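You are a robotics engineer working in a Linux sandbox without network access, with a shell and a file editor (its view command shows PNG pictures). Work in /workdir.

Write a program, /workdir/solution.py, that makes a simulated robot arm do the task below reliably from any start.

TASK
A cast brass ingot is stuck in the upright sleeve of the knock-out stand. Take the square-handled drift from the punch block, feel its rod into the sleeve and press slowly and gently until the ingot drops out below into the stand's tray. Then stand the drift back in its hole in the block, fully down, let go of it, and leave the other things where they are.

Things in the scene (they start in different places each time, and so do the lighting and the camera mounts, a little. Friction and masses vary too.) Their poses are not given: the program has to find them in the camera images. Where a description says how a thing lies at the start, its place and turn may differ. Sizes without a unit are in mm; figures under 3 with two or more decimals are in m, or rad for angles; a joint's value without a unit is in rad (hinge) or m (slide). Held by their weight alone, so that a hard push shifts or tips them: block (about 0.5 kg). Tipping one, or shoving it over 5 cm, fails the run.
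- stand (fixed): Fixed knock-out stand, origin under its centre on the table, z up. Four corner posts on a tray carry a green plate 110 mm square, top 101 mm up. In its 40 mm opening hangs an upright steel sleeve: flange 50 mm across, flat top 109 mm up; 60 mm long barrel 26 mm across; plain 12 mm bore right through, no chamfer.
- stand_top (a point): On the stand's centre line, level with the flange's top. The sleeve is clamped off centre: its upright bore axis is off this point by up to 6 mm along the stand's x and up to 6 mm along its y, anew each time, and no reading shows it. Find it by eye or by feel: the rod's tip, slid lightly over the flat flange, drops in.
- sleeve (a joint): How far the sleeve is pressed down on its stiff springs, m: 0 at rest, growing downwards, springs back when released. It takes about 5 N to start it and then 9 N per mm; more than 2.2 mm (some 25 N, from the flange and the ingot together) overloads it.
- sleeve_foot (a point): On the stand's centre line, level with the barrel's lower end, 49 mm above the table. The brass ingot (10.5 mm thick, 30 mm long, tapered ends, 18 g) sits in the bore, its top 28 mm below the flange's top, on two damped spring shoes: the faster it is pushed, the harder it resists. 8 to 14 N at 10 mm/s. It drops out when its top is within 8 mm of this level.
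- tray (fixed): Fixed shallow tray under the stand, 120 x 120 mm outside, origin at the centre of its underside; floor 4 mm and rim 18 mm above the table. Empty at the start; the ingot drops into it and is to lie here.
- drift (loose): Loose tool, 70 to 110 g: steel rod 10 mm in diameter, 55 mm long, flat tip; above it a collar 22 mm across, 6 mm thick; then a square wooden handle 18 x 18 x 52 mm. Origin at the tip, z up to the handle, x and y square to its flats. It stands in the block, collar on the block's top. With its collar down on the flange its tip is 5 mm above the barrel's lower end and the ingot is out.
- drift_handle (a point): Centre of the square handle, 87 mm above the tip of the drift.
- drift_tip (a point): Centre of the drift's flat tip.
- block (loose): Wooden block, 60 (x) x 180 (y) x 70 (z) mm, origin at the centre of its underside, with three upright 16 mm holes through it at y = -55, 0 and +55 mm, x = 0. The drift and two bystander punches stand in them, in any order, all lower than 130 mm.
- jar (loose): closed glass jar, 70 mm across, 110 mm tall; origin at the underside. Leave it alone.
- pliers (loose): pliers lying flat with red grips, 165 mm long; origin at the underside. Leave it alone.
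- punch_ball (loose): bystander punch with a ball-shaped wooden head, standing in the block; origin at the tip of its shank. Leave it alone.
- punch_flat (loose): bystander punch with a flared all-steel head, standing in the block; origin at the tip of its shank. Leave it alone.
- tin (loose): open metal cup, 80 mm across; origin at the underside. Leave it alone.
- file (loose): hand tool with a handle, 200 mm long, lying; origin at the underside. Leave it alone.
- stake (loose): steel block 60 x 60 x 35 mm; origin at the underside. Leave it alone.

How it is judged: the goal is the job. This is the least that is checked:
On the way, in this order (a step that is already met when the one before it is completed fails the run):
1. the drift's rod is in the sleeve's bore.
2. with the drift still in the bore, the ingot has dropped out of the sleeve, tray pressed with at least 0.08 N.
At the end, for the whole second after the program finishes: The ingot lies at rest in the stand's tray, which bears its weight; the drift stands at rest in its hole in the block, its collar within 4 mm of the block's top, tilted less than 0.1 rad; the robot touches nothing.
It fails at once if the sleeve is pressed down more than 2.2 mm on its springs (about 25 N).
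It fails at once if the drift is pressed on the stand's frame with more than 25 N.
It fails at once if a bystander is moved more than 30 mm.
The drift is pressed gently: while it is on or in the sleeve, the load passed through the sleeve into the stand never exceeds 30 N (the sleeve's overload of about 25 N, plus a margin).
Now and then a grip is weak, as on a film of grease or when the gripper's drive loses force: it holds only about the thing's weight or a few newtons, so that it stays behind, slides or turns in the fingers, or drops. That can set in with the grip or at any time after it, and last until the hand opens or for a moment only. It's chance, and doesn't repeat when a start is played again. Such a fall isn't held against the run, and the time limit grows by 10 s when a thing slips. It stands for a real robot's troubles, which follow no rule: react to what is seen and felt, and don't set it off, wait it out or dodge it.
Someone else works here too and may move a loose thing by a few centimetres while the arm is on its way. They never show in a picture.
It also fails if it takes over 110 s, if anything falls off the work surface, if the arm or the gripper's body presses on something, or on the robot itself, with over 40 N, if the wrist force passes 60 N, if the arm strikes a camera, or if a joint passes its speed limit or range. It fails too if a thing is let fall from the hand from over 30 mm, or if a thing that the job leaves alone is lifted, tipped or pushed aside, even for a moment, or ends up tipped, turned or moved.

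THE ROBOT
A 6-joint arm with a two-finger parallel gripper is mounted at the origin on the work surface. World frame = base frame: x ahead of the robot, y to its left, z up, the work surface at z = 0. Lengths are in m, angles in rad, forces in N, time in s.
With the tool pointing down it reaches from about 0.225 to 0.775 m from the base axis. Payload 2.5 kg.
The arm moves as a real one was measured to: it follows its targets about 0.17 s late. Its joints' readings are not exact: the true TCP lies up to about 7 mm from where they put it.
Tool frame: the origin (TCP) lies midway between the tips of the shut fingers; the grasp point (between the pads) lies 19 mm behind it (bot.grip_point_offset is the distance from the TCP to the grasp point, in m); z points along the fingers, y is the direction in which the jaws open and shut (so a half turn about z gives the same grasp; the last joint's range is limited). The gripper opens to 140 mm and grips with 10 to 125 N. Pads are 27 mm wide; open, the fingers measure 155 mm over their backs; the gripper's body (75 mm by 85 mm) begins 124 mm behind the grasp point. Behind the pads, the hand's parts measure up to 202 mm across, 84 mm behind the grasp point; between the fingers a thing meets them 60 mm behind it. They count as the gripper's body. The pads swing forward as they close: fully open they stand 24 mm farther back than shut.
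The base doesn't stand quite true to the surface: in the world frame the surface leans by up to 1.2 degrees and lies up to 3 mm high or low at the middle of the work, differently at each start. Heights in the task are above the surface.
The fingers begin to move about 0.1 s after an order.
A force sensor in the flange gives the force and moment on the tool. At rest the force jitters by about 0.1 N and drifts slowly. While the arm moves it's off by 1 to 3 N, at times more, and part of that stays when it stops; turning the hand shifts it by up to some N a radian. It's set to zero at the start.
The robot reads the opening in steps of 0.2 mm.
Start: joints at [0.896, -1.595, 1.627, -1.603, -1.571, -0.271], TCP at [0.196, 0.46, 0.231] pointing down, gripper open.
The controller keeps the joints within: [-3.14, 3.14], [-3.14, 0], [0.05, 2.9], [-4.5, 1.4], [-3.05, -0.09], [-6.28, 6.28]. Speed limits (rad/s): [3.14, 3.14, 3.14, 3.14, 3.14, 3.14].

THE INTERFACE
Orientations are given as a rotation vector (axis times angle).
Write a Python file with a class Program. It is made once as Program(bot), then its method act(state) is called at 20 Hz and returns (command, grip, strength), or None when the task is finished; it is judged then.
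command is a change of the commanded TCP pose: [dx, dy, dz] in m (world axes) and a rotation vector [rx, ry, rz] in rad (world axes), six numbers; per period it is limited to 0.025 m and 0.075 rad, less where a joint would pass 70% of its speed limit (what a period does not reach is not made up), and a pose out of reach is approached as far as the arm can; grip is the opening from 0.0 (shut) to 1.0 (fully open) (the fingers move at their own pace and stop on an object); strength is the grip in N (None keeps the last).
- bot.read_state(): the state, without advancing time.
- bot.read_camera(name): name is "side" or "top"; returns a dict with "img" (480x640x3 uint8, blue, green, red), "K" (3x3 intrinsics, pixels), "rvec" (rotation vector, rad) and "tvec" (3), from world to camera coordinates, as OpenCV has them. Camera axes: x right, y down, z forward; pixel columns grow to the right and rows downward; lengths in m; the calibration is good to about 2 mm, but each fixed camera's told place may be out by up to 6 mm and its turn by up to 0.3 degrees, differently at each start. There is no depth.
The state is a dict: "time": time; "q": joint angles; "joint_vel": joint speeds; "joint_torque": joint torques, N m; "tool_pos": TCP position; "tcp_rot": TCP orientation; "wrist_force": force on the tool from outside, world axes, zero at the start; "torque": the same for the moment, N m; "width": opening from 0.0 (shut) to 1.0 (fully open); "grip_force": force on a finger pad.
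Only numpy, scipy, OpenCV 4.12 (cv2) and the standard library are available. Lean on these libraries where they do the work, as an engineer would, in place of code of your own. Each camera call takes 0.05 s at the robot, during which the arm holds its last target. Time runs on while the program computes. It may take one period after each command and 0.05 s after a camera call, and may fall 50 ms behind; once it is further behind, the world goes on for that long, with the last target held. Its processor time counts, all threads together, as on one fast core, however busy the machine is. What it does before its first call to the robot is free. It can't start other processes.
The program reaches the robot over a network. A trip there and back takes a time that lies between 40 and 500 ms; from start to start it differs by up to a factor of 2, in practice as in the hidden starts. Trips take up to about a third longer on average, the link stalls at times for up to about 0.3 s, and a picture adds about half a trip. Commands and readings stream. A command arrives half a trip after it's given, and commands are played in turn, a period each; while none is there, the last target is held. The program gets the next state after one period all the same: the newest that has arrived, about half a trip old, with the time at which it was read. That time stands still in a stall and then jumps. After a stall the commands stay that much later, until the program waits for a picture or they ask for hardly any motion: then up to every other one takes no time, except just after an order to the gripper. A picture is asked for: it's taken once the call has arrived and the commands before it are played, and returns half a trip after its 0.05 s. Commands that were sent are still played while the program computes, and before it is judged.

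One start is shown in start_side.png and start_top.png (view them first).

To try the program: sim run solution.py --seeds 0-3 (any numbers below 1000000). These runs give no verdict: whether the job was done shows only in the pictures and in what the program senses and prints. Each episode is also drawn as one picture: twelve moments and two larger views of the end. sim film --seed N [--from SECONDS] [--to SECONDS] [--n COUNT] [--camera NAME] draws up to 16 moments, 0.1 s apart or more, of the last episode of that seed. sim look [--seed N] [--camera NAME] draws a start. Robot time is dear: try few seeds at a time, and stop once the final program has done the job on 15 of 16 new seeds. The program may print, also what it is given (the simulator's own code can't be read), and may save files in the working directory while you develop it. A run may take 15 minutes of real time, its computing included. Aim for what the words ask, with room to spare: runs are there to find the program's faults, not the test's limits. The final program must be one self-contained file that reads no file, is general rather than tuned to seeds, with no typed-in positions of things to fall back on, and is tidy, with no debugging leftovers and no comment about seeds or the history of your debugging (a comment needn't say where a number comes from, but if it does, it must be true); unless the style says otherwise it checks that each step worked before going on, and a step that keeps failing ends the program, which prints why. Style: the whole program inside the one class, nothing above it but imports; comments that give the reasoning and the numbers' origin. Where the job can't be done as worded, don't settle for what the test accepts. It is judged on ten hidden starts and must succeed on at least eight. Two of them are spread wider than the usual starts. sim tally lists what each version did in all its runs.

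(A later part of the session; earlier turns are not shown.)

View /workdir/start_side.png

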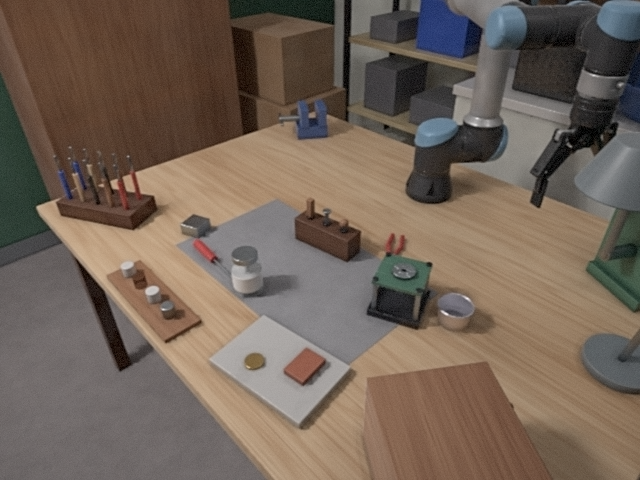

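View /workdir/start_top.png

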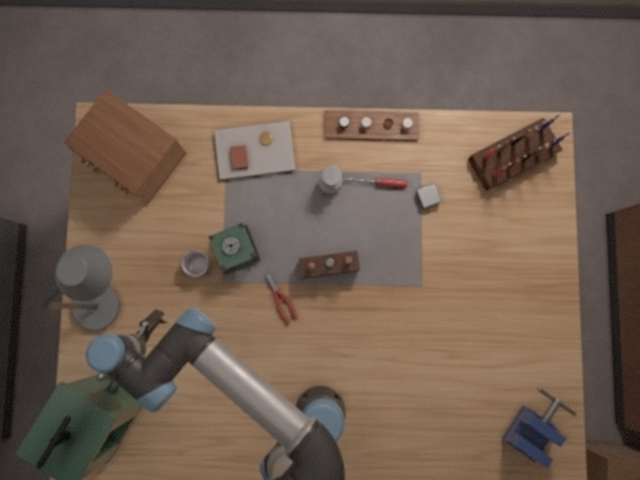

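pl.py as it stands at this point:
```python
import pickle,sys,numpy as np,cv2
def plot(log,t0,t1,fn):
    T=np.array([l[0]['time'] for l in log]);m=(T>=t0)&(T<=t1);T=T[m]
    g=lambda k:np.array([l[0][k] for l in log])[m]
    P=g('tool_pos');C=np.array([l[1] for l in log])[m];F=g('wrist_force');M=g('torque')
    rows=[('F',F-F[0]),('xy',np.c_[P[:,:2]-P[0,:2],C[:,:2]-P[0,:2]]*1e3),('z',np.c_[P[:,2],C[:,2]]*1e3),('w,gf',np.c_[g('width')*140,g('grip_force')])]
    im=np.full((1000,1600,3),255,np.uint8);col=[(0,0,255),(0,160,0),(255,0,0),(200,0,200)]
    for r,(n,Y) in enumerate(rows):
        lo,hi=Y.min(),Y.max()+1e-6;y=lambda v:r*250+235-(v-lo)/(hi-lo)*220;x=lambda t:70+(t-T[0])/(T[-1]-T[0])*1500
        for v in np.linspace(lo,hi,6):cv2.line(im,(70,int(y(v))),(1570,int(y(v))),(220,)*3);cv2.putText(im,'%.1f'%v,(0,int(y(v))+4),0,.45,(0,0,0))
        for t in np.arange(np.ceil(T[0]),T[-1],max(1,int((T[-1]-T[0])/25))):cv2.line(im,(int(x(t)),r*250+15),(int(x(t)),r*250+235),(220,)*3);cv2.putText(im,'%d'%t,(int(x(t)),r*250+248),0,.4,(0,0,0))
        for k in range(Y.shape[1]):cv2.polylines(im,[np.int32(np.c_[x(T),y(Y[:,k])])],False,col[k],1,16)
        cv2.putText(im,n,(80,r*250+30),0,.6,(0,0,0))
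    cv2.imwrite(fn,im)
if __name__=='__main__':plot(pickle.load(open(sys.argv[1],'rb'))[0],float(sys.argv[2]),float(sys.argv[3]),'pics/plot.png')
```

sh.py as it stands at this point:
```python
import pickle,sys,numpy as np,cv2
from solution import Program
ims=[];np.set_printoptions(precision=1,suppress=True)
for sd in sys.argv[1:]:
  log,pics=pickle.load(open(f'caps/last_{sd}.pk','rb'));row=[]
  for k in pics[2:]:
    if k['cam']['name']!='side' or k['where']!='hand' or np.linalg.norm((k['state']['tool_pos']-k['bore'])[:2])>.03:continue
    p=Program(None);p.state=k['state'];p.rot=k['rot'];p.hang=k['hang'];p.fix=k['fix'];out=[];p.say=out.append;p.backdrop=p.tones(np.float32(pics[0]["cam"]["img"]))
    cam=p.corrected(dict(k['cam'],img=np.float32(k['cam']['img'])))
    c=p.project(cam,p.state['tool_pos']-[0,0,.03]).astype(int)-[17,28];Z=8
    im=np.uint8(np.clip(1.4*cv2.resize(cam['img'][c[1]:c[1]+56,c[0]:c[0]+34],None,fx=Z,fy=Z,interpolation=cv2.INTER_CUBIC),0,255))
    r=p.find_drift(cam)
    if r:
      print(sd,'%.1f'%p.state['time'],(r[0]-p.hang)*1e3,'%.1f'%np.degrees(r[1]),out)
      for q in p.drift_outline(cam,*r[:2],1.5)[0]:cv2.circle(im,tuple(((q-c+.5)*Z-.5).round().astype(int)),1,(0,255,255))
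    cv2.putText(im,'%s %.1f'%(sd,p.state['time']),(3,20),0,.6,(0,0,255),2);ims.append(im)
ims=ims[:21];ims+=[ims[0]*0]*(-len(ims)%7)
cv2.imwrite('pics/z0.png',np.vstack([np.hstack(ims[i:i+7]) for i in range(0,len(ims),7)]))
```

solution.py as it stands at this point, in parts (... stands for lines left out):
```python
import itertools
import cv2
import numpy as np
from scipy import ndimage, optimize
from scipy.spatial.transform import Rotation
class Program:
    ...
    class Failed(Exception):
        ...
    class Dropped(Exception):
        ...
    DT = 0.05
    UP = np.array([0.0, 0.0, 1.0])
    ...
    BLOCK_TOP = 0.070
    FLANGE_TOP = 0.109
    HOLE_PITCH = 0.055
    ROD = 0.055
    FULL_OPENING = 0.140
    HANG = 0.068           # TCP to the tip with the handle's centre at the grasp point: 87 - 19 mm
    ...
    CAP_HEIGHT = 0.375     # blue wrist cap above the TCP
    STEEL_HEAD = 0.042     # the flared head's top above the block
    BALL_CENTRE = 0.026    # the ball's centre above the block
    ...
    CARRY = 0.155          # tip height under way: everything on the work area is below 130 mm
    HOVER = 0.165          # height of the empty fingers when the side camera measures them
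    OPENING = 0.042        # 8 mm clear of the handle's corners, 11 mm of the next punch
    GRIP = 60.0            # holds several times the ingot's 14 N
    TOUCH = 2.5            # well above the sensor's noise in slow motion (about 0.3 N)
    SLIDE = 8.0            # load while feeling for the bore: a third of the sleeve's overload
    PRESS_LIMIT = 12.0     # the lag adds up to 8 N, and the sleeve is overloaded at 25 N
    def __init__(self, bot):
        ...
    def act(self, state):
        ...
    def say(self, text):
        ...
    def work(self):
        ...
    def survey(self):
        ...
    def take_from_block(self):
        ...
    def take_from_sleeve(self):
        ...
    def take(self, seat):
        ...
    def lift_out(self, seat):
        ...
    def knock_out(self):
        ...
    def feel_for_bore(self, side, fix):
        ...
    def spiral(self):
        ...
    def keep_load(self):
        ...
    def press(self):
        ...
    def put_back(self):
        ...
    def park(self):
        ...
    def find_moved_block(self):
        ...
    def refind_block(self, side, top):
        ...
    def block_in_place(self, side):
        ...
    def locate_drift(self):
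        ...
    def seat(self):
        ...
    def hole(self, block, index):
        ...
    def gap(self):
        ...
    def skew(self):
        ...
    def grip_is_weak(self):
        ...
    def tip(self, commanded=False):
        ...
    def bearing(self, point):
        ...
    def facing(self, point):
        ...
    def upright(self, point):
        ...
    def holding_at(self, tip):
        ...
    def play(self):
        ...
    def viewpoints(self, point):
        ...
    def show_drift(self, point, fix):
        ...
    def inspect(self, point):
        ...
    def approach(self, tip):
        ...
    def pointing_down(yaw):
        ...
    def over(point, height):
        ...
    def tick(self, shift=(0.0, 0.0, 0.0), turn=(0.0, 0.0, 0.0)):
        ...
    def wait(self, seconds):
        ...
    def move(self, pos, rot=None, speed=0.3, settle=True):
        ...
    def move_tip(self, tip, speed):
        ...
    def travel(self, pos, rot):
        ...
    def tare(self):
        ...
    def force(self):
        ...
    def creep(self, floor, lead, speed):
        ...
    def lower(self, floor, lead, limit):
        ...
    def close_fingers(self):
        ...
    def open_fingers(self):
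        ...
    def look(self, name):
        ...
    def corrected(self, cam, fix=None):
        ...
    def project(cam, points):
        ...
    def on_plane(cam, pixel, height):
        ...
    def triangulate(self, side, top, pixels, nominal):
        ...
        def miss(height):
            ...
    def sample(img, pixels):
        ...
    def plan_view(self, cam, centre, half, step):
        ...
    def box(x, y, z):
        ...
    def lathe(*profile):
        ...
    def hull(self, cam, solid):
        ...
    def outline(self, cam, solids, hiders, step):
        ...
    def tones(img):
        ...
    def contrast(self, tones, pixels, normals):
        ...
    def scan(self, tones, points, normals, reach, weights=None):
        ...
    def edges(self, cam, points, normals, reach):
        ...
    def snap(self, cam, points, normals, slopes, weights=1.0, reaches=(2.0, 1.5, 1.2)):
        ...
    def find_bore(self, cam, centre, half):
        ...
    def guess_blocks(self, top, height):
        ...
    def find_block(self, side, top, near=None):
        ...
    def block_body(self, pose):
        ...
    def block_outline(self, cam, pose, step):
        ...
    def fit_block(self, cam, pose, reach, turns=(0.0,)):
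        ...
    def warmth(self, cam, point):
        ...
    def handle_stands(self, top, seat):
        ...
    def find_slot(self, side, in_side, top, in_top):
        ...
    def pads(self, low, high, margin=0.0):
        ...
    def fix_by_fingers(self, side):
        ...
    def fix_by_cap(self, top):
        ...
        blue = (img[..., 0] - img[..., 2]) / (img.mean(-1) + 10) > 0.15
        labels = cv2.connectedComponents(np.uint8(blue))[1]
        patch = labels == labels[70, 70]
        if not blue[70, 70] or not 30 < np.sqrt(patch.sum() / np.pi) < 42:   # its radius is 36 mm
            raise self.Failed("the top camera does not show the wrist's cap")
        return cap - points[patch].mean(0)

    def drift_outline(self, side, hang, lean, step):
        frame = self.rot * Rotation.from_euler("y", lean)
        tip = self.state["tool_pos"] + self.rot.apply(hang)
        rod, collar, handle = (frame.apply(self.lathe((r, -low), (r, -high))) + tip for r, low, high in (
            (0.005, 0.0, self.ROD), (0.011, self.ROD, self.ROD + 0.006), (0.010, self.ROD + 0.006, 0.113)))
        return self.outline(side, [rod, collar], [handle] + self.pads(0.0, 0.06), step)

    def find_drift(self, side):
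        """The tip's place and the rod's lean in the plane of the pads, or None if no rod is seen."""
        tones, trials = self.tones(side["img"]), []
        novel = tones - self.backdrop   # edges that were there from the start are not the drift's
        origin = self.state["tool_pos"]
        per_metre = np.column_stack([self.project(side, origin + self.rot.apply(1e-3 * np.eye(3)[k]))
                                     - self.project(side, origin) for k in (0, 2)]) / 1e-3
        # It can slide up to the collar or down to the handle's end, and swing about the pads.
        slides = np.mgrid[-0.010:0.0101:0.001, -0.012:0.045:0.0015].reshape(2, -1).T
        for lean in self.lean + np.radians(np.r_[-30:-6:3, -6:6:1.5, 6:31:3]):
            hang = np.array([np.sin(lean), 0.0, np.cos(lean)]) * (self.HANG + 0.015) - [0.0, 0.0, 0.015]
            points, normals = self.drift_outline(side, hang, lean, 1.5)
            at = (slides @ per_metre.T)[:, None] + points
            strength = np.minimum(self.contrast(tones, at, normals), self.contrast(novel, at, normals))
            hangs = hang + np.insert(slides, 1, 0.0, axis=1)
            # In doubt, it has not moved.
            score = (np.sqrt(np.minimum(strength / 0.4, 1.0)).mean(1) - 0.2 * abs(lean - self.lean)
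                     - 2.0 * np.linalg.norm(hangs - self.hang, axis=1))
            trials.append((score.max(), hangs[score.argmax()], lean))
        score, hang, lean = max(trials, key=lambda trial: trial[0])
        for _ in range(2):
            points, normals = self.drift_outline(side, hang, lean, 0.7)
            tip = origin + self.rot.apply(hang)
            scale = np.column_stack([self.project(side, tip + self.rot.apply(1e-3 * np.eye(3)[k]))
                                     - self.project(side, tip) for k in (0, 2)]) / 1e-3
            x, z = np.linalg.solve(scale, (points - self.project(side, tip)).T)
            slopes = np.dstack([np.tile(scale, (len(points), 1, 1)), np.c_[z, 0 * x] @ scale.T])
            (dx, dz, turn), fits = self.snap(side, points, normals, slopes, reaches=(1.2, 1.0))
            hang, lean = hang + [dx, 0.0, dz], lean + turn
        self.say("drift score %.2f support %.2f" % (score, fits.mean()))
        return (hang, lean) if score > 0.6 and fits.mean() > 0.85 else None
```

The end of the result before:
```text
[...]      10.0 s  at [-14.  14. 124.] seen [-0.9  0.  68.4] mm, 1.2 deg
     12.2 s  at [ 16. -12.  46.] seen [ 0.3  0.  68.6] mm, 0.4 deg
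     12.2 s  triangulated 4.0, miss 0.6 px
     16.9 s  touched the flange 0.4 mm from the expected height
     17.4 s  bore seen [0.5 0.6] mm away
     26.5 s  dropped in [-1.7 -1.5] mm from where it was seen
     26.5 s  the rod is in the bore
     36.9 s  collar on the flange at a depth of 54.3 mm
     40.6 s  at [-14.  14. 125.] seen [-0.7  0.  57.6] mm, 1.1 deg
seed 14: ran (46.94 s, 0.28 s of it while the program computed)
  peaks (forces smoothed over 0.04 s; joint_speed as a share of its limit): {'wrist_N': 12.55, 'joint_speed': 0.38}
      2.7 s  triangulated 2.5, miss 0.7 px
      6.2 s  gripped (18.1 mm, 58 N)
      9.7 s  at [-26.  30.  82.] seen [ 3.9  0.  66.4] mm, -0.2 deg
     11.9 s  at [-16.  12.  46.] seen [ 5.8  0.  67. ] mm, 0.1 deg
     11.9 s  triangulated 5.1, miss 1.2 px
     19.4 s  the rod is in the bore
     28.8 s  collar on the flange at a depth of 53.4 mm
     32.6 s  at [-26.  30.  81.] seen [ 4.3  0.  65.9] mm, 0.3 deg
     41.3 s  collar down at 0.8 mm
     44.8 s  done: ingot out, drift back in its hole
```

```bash
cd /workdir; python3 pl.py caps/last_13.pk 26 48; python3 - <<'E'
import pickle
log,pics=pickle.load(open('/workdir/caps/last_13.pk','rb'));print(log[-1][0]['time'],len(pics))
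E
sim film --seed 13 --from 36 --to 47.7 --n 12; for s in 7 8 9 10 11 12 13 14 2 3 4 6; do cp caps/last_$s.pk caps/last_b$s.pk; done
```

View /workdir/pics/plot.png

```text
42.6833 8
picture: /workdir/pics/part_1_13.png
```

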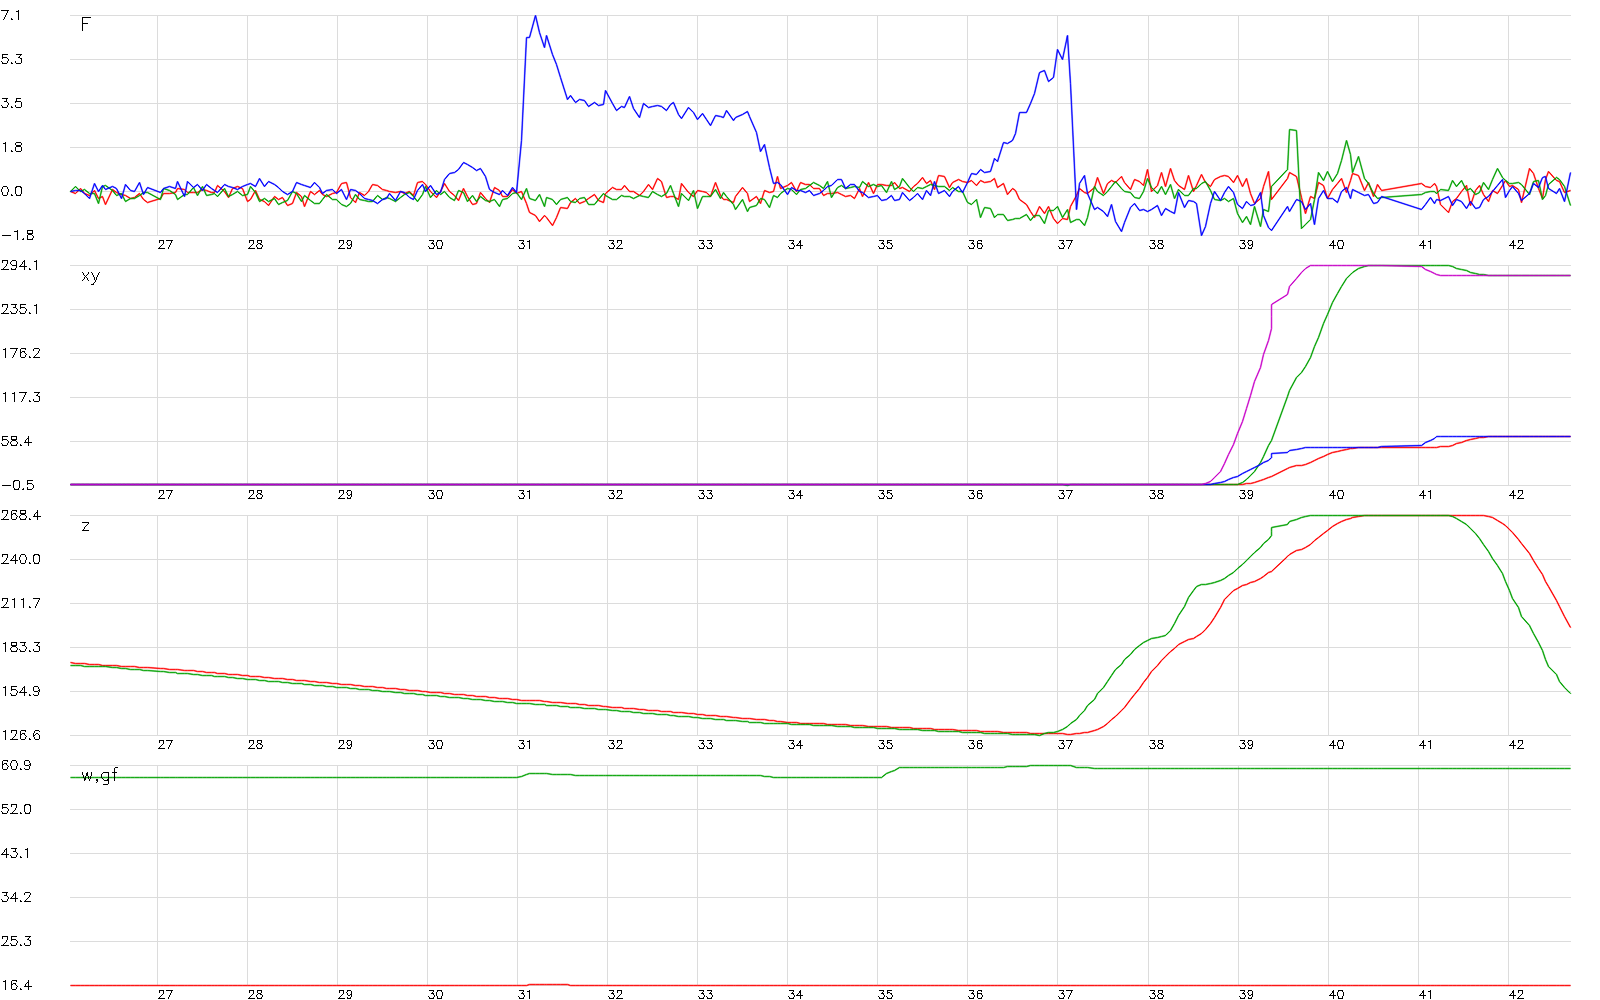

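```bash
cd /workdir; python3 - <<'E'
s=open('solution.py').read()
def sub(a,b,new):
    global s
    i=s.index(a);j=s.index(b,i);s=s[:i]+new+s[j:]
def rep(a,b):
    global s
    assert a in s,a
    s=s.replace(a,b)
sub("    def drift_outline","XXXX" if 0 else "        self.say(\"drift score",'''    def drift_outline(self, side, hang, lean, step):
        frame = self.rot * Rotation.from_euler("y", lean)
        tip = self.state["tool_pos"] + self.rot.apply(hang)
        rod, collar, handle = (frame.apply(self.lathe((r, -low), (r, -high))) + tip for r, low, high in (
            (0.005, 0.0, self.ROD), (0.011, self.ROD, self.ROD + 0.006), (0.010, self.ROD + 0.006, 0.113)))
        return self.outline(side, [rod, collar], [handle] + self.pads(0.0, 0.06), step)

    def pad_plane(self, side, hang):
        """The pixel of a point in the hand, and the pixels per metre along the tool's x and z there."""
        pixels = self.project(side, self.state["tool_pos"] + self.rot.apply(hang + [[0, 0, 0], [1e-3, 0, 0], [0, 0, 1e-3]]))
        return pixels[0], (pixels[1:] - pixels[0]).T / 1e-3

    def find_drift(self, side):
        """The tip's place and the rod's lean in the plane of the pads, or None if no rod is seen.

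        The drift can slide up to its collar or down to the handle's end, and swing about the pads.
        The rod is sought as a dark stripe that ends: its sides alone would not tell how low it hangs.
        """
        light = cv2.GaussianBlur(np.log(side["img"][..., 1:].mean(-1) + 15), (0, 0), 0.6)
        pivot, cell = np.array([0.0, 0.0, -0.015]), 0.001
        across, along = np.arange(-0.024, 0.0241, cell), np.arange(0.030, 0.150, cell)
        trials = []
        for lean in self.lean + np.radians(np.r_[-30:-6:2, -6:6:1, 6:31:2]):
            u, v = np.meshgrid(across, along)
            hangs = pivot + Rotation.from_euler("y", lean).apply(np.c_[u.ravel(), 0 * u.ravel(), v.ravel()])
            hangs = hangs.reshape(u.shape + (3,))
            strip = self.sample(light, self.project(side, self.state["tool_pos"] + hangs @ self.rot.as_matrix().T))
            # Darker than both flanks, 10 mm to either side, over the 36 mm above the tip but not below it.
            stripe = np.clip(np.minimum(strip[:, :-20], strip[:, 20:]) - strip[:, 10:-10], 0.0, 0.4)
            run = np.cumsum(stripe, axis=0)
            tips = hangs[36:-10, 10:-10]
            score = ((run[36:-10] - run[:-46]) / 36 + (2 * run[36:-10] - run[26:-20] - run[46:]) / 10
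                     - 0.1 * abs(lean - self.lean) - 0.5 * np.linalg.norm(tips - self.hang, axis=-1))
            best = np.unravel_index(score.argmax(), score.shape)
            trials.append((score[best], tips[best], lean))
        score, hang, lean = max(trials, key=lambda trial: trial[0])
        hang = hang - 0.003 * np.array([np.sin(lean), 0.0, np.cos(lean)])   # seen from above, the tip's rim adds 3 mm
        coarse = hang
        for _ in range(3):
            points, normals = self.drift_outline(side, hang, lean, 0.7)
            tip, scale = self.pad_plane(side, hang)
            x, z = np.linalg.solve(scale, (points - tip).T)
            slopes = np.dstack([np.tile(scale, (len(points), 1, 1)), np.c_[z, -x] @ scale.T])
            (dx, dz, turn), fits = self.snap(side, points, normals, slopes, reaches=(1.2, 1.0))
            hang, lean = hang + [dx, 0.0, dz], lean + turn
        self.say("refined by %s" % np.round(1e3 * (hang - coarse), 1))
''')
rep("return (hang, lean) if score > 0.6 and fits.mean() > 0.85 else None","return (hang, lean) if score > 0.1 and fits.mean() > 0.85 and np.linalg.norm(hang - coarse) < 0.004 else None")
open('solution.py','w').write(s)
E
cat > sh.py <<'E'
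import pickle,sys,numpy as np,cv2,time
from solution import Program
ims=[];np.set_printoptions(precision=1,suppress=True)
for sd in sys.argv[1:]:
  log,pics=pickle.load(open(f'caps/last_{sd}.pk','rb'));row=[]
  for k in pics[2:]:
    if k['cam']['name']!='side' or k['where']!='hand':continue
    p=Program(None);p.state=k['state'];p.rot=k['rot'];p.hang=k['hang'];p.fix=k['fix'];out=[];p.say=out.append;p.backdrop=p.tones(np.float32(pics[0]["cam"]["img"]))
    cam=p.corrected(dict(k['cam'],img=np.float32(k['cam']['img'])))
    c=p.project(cam,p.state['tool_pos']-[0,0,.03]).astype(int)-[13,25];Z=6
    im=np.uint8(np.clip(1.3*cv2.resize(cam['img'][c[1]:c[1]+54,c[0]:c[0]+26],None,fx=Z,fy=Z,interpolation=cv2.INTER_CUBIC),0,255))
    t=time.process_time();r=p.find_drift(cam);t=time.process_time()-t
    print(sd,'%.1f'%p.state['time'],r and (r[0]*1e3,'%.1f'%np.degrees(r[1])),out,'%.2f'%t)
    if r:
      for q in p.drift_outline(cam,*r[:2],1.5)[0]:cv2.circle(im,tuple(((q-c+.5)*Z-.5).round().astype(int)),1,(255,0,0))
    cv2.putText(im,'%s %.1f'%(sd,p.state['time']),(3,20),0,.6,(0,0,255),2);ims.append(im)
ims+=[ims[0]*0]*(-len(ims)%12)
cv2.imwrite('pics/z0.png',np.vstack([np.hstack(ims[i:i+12]) for i in range(0,len(ims),12)]))
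E
python3 sh.py b2 b3 b4 b6 b7 b8 b9 b10 b11 b12 b13 b14
```

View /workdir/pics/z0.png

```text
b2 16.6 (array([-2.2,  0. , 71.6]), '1.4') ['refined by [0.3 0.  1.6]', 'drift score 0.62 support 1.00'] 0.03
b2 18.9 None ['refined by [-0.5  0.   0.8]', 'drift score 0.58 support 0.75'] 0.03
b2 41.5 (array([-2.1,  0. , 71.4]), '1.2') ['refined by [-0.1  0.   1.4]', 'drift score 0.65 support 1.00'] 0.03
b3 12.1 (array([ 4.8,  0. , 71.1]), '0.9') ['refined by [1.3 0.  0.8]', 'drift score 0.72 support 1.00'] 0.03
b3 14.5 (array([ 7.5,  0. , 69.6]), '0.7') ['refined by [-0.1  0.   1.5]', 'drift score 0.72 support 1.00'] 0.03
b3 40.5 (array([ 4.9,  0. , 71. ]), '0.4') ['refined by [0.9 0.  1. ]', 'drift score 0.70 support 1.00'] 0.03
b4 18.3 (array([-1.2,  0. , 68.8]), '0.2') ['refined by [0.3 0.  0.8]', 'drift score 0.60 support 1.00'] 0.03
b4 20.9 None ['refined by [-0.3  0.  -3.2]', 'drift score 0.41 support 0.65'] 0.03
b4 44.0 (array([-1.6,  0. , 69. ]), '-0.2') ['refined by [0. 0. 2.]', 'drift score 0.69 support 1.00'] 0.03
b6 10.1 None ['refined by [-2.3  0.   3.2]', 'drift score 0.49 support 0.69'] 0.03
b6 12.1 None ['refined by [-0.4  0.  -0.4]', 'drift score 0.47 support 0.39'] 0.03
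b6 37.8 None ['refined by [-2.3  0.   3.4]', 'drift score 0.47 support 0.64'] 0.03
b7 14.7 (array([ 1. ,  0. , 67.6]), '1.4') ['refined by [1.  0.  0.6]', 'drift score 0.57 support 1.00'] 0.03
b7 16.9 (array([ 2.8,  0. , 67.7]), '1.5') ['refined by [-0.1  0.   0.8]', 'drift score 0.66 support 1.00'] 0.03
b7 43.8 (array([ 1. ,  0. , 67.7]), '1.4') ['refined by [0.1 0.  0.7]', 'drift score 0.57 support 1.00'] 0.03
b8 16.0 (array([-0.7,  0. , 68.6]), '0.5') ['refined by [-0.5  0.   3.5]', 'drift score 0.42 support 1.00'] 0.03
b8 18.8 (array([-42.8,   0. ,  83.4]), '-12.8') ['refined by [-0.1  0.   0.4]', 'drift score 0.52 support 0.86'] 0.03
b8 42.4 (array([-0.9,  0. , 68.4]), '0.7') ['refined by [-0.3  0.   2.3]', 'drift score 0.42 support 1.00'] 0.03
b9 11.9 None ['refined by [-0.5  0.   1.3]', 'drift score 0.51 support 0.82'] 0.03
b9 14.1 (array([ 0.6,  0. , 70.5]), '0.4') ['refined by [0.5 0.  3.4]', 'drift score 0.77 support 1.00'] 0.03
b9 35.5 None ['refined by [-0.3  0.  -1.1]', 'drift score 0.51 support 0.79'] 0.03
b10 10.8 (array([-1.4,  0. , 69.7]), '0.9') ['refined by [0.1 0.  2.6]', 'drift score 0.70 support 1.00'] 0.03
b10 13.3 None ['refined by [-3.7  0.   3.1]', 'drift score 0.47 support 0.92'] 0.03
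b10 36.7 (array([-1.9,  0. , 69.7]), '0.6') ['refined by [0.1 0.  3.7]', 'drift score 0.62 support 1.00'] 0.03
b11 15.4 (array([-1. ,  0. , 68.2]), '-0.5') ['refined by [-0.4  0.   1.2]', 'drift score 0.56 support 1.00'] 0.03
b11 17.5 (array([-2.4,  0. , 66.5]), '0.2') ['refined by [0.2 0.  1.5]', 'drift score 0.68 support 1.00'] 0.03
b11 41.0 (array([-1.1,  0. , 67.3]), '0.5') ['refined by [-0.1  0.   2.3]', 'drift score 0.59 support 1.00'] 0.03
b12 12.4 (array([-0.3,  0. , 67.6]), '-0.2') ['refined by [-0.3  0.   1.6]', 'drift score 0.74 support 1.00'] 0.03
b12 15.2 (array([ 0.2,  0. , 68.7]), '-0.6') ['refined by [0.2 0.  1.7]', 'drift score 0.72 support 1.00'] 0.03
b12 37.6 (array([-0.3,  0. , 67.5]), '-0.9') ['refined by [-1.3  0.   1.5]', 'drift score 0.70 support 1.00'] 0.03
b13 10.0 (array([-0.9,  0. , 68.4]), '1.2') ['refined by [0.6 0.  0.4]', 'drift score 0.46 support 1.00'] 0.03
b13 12.2 (array([ 0.3,  0. , 68.6]), '0.4') ['refined by [0.3 0.  1.6]', 'drift score 0.52 support 1.00'] 0.03
b13 40.6 None ['refined by [0.1 0.  0.7]', 'drift score 0.44 support 0.33'] 0.03
b14 9.7 (array([-63.1,   0. , 105.5]), '-20.0') ['refined by [2.3 0.  0.8]', 'drift score 0.65 support 0.96'] 0.03
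b14 11.9 (array([ 5.8,  0. , 67.1]), '0.1') ['refined by [0.2 0.  1. ]', 'drift score 0.70 support 1.00'] 0.03
b14 32.6 (array([ 4.3,  0. , 65.9]), '0.3') ['refined by [-0.7  0.   0.9]', 'drift score 0.72 support 1.00'] 0.03
```

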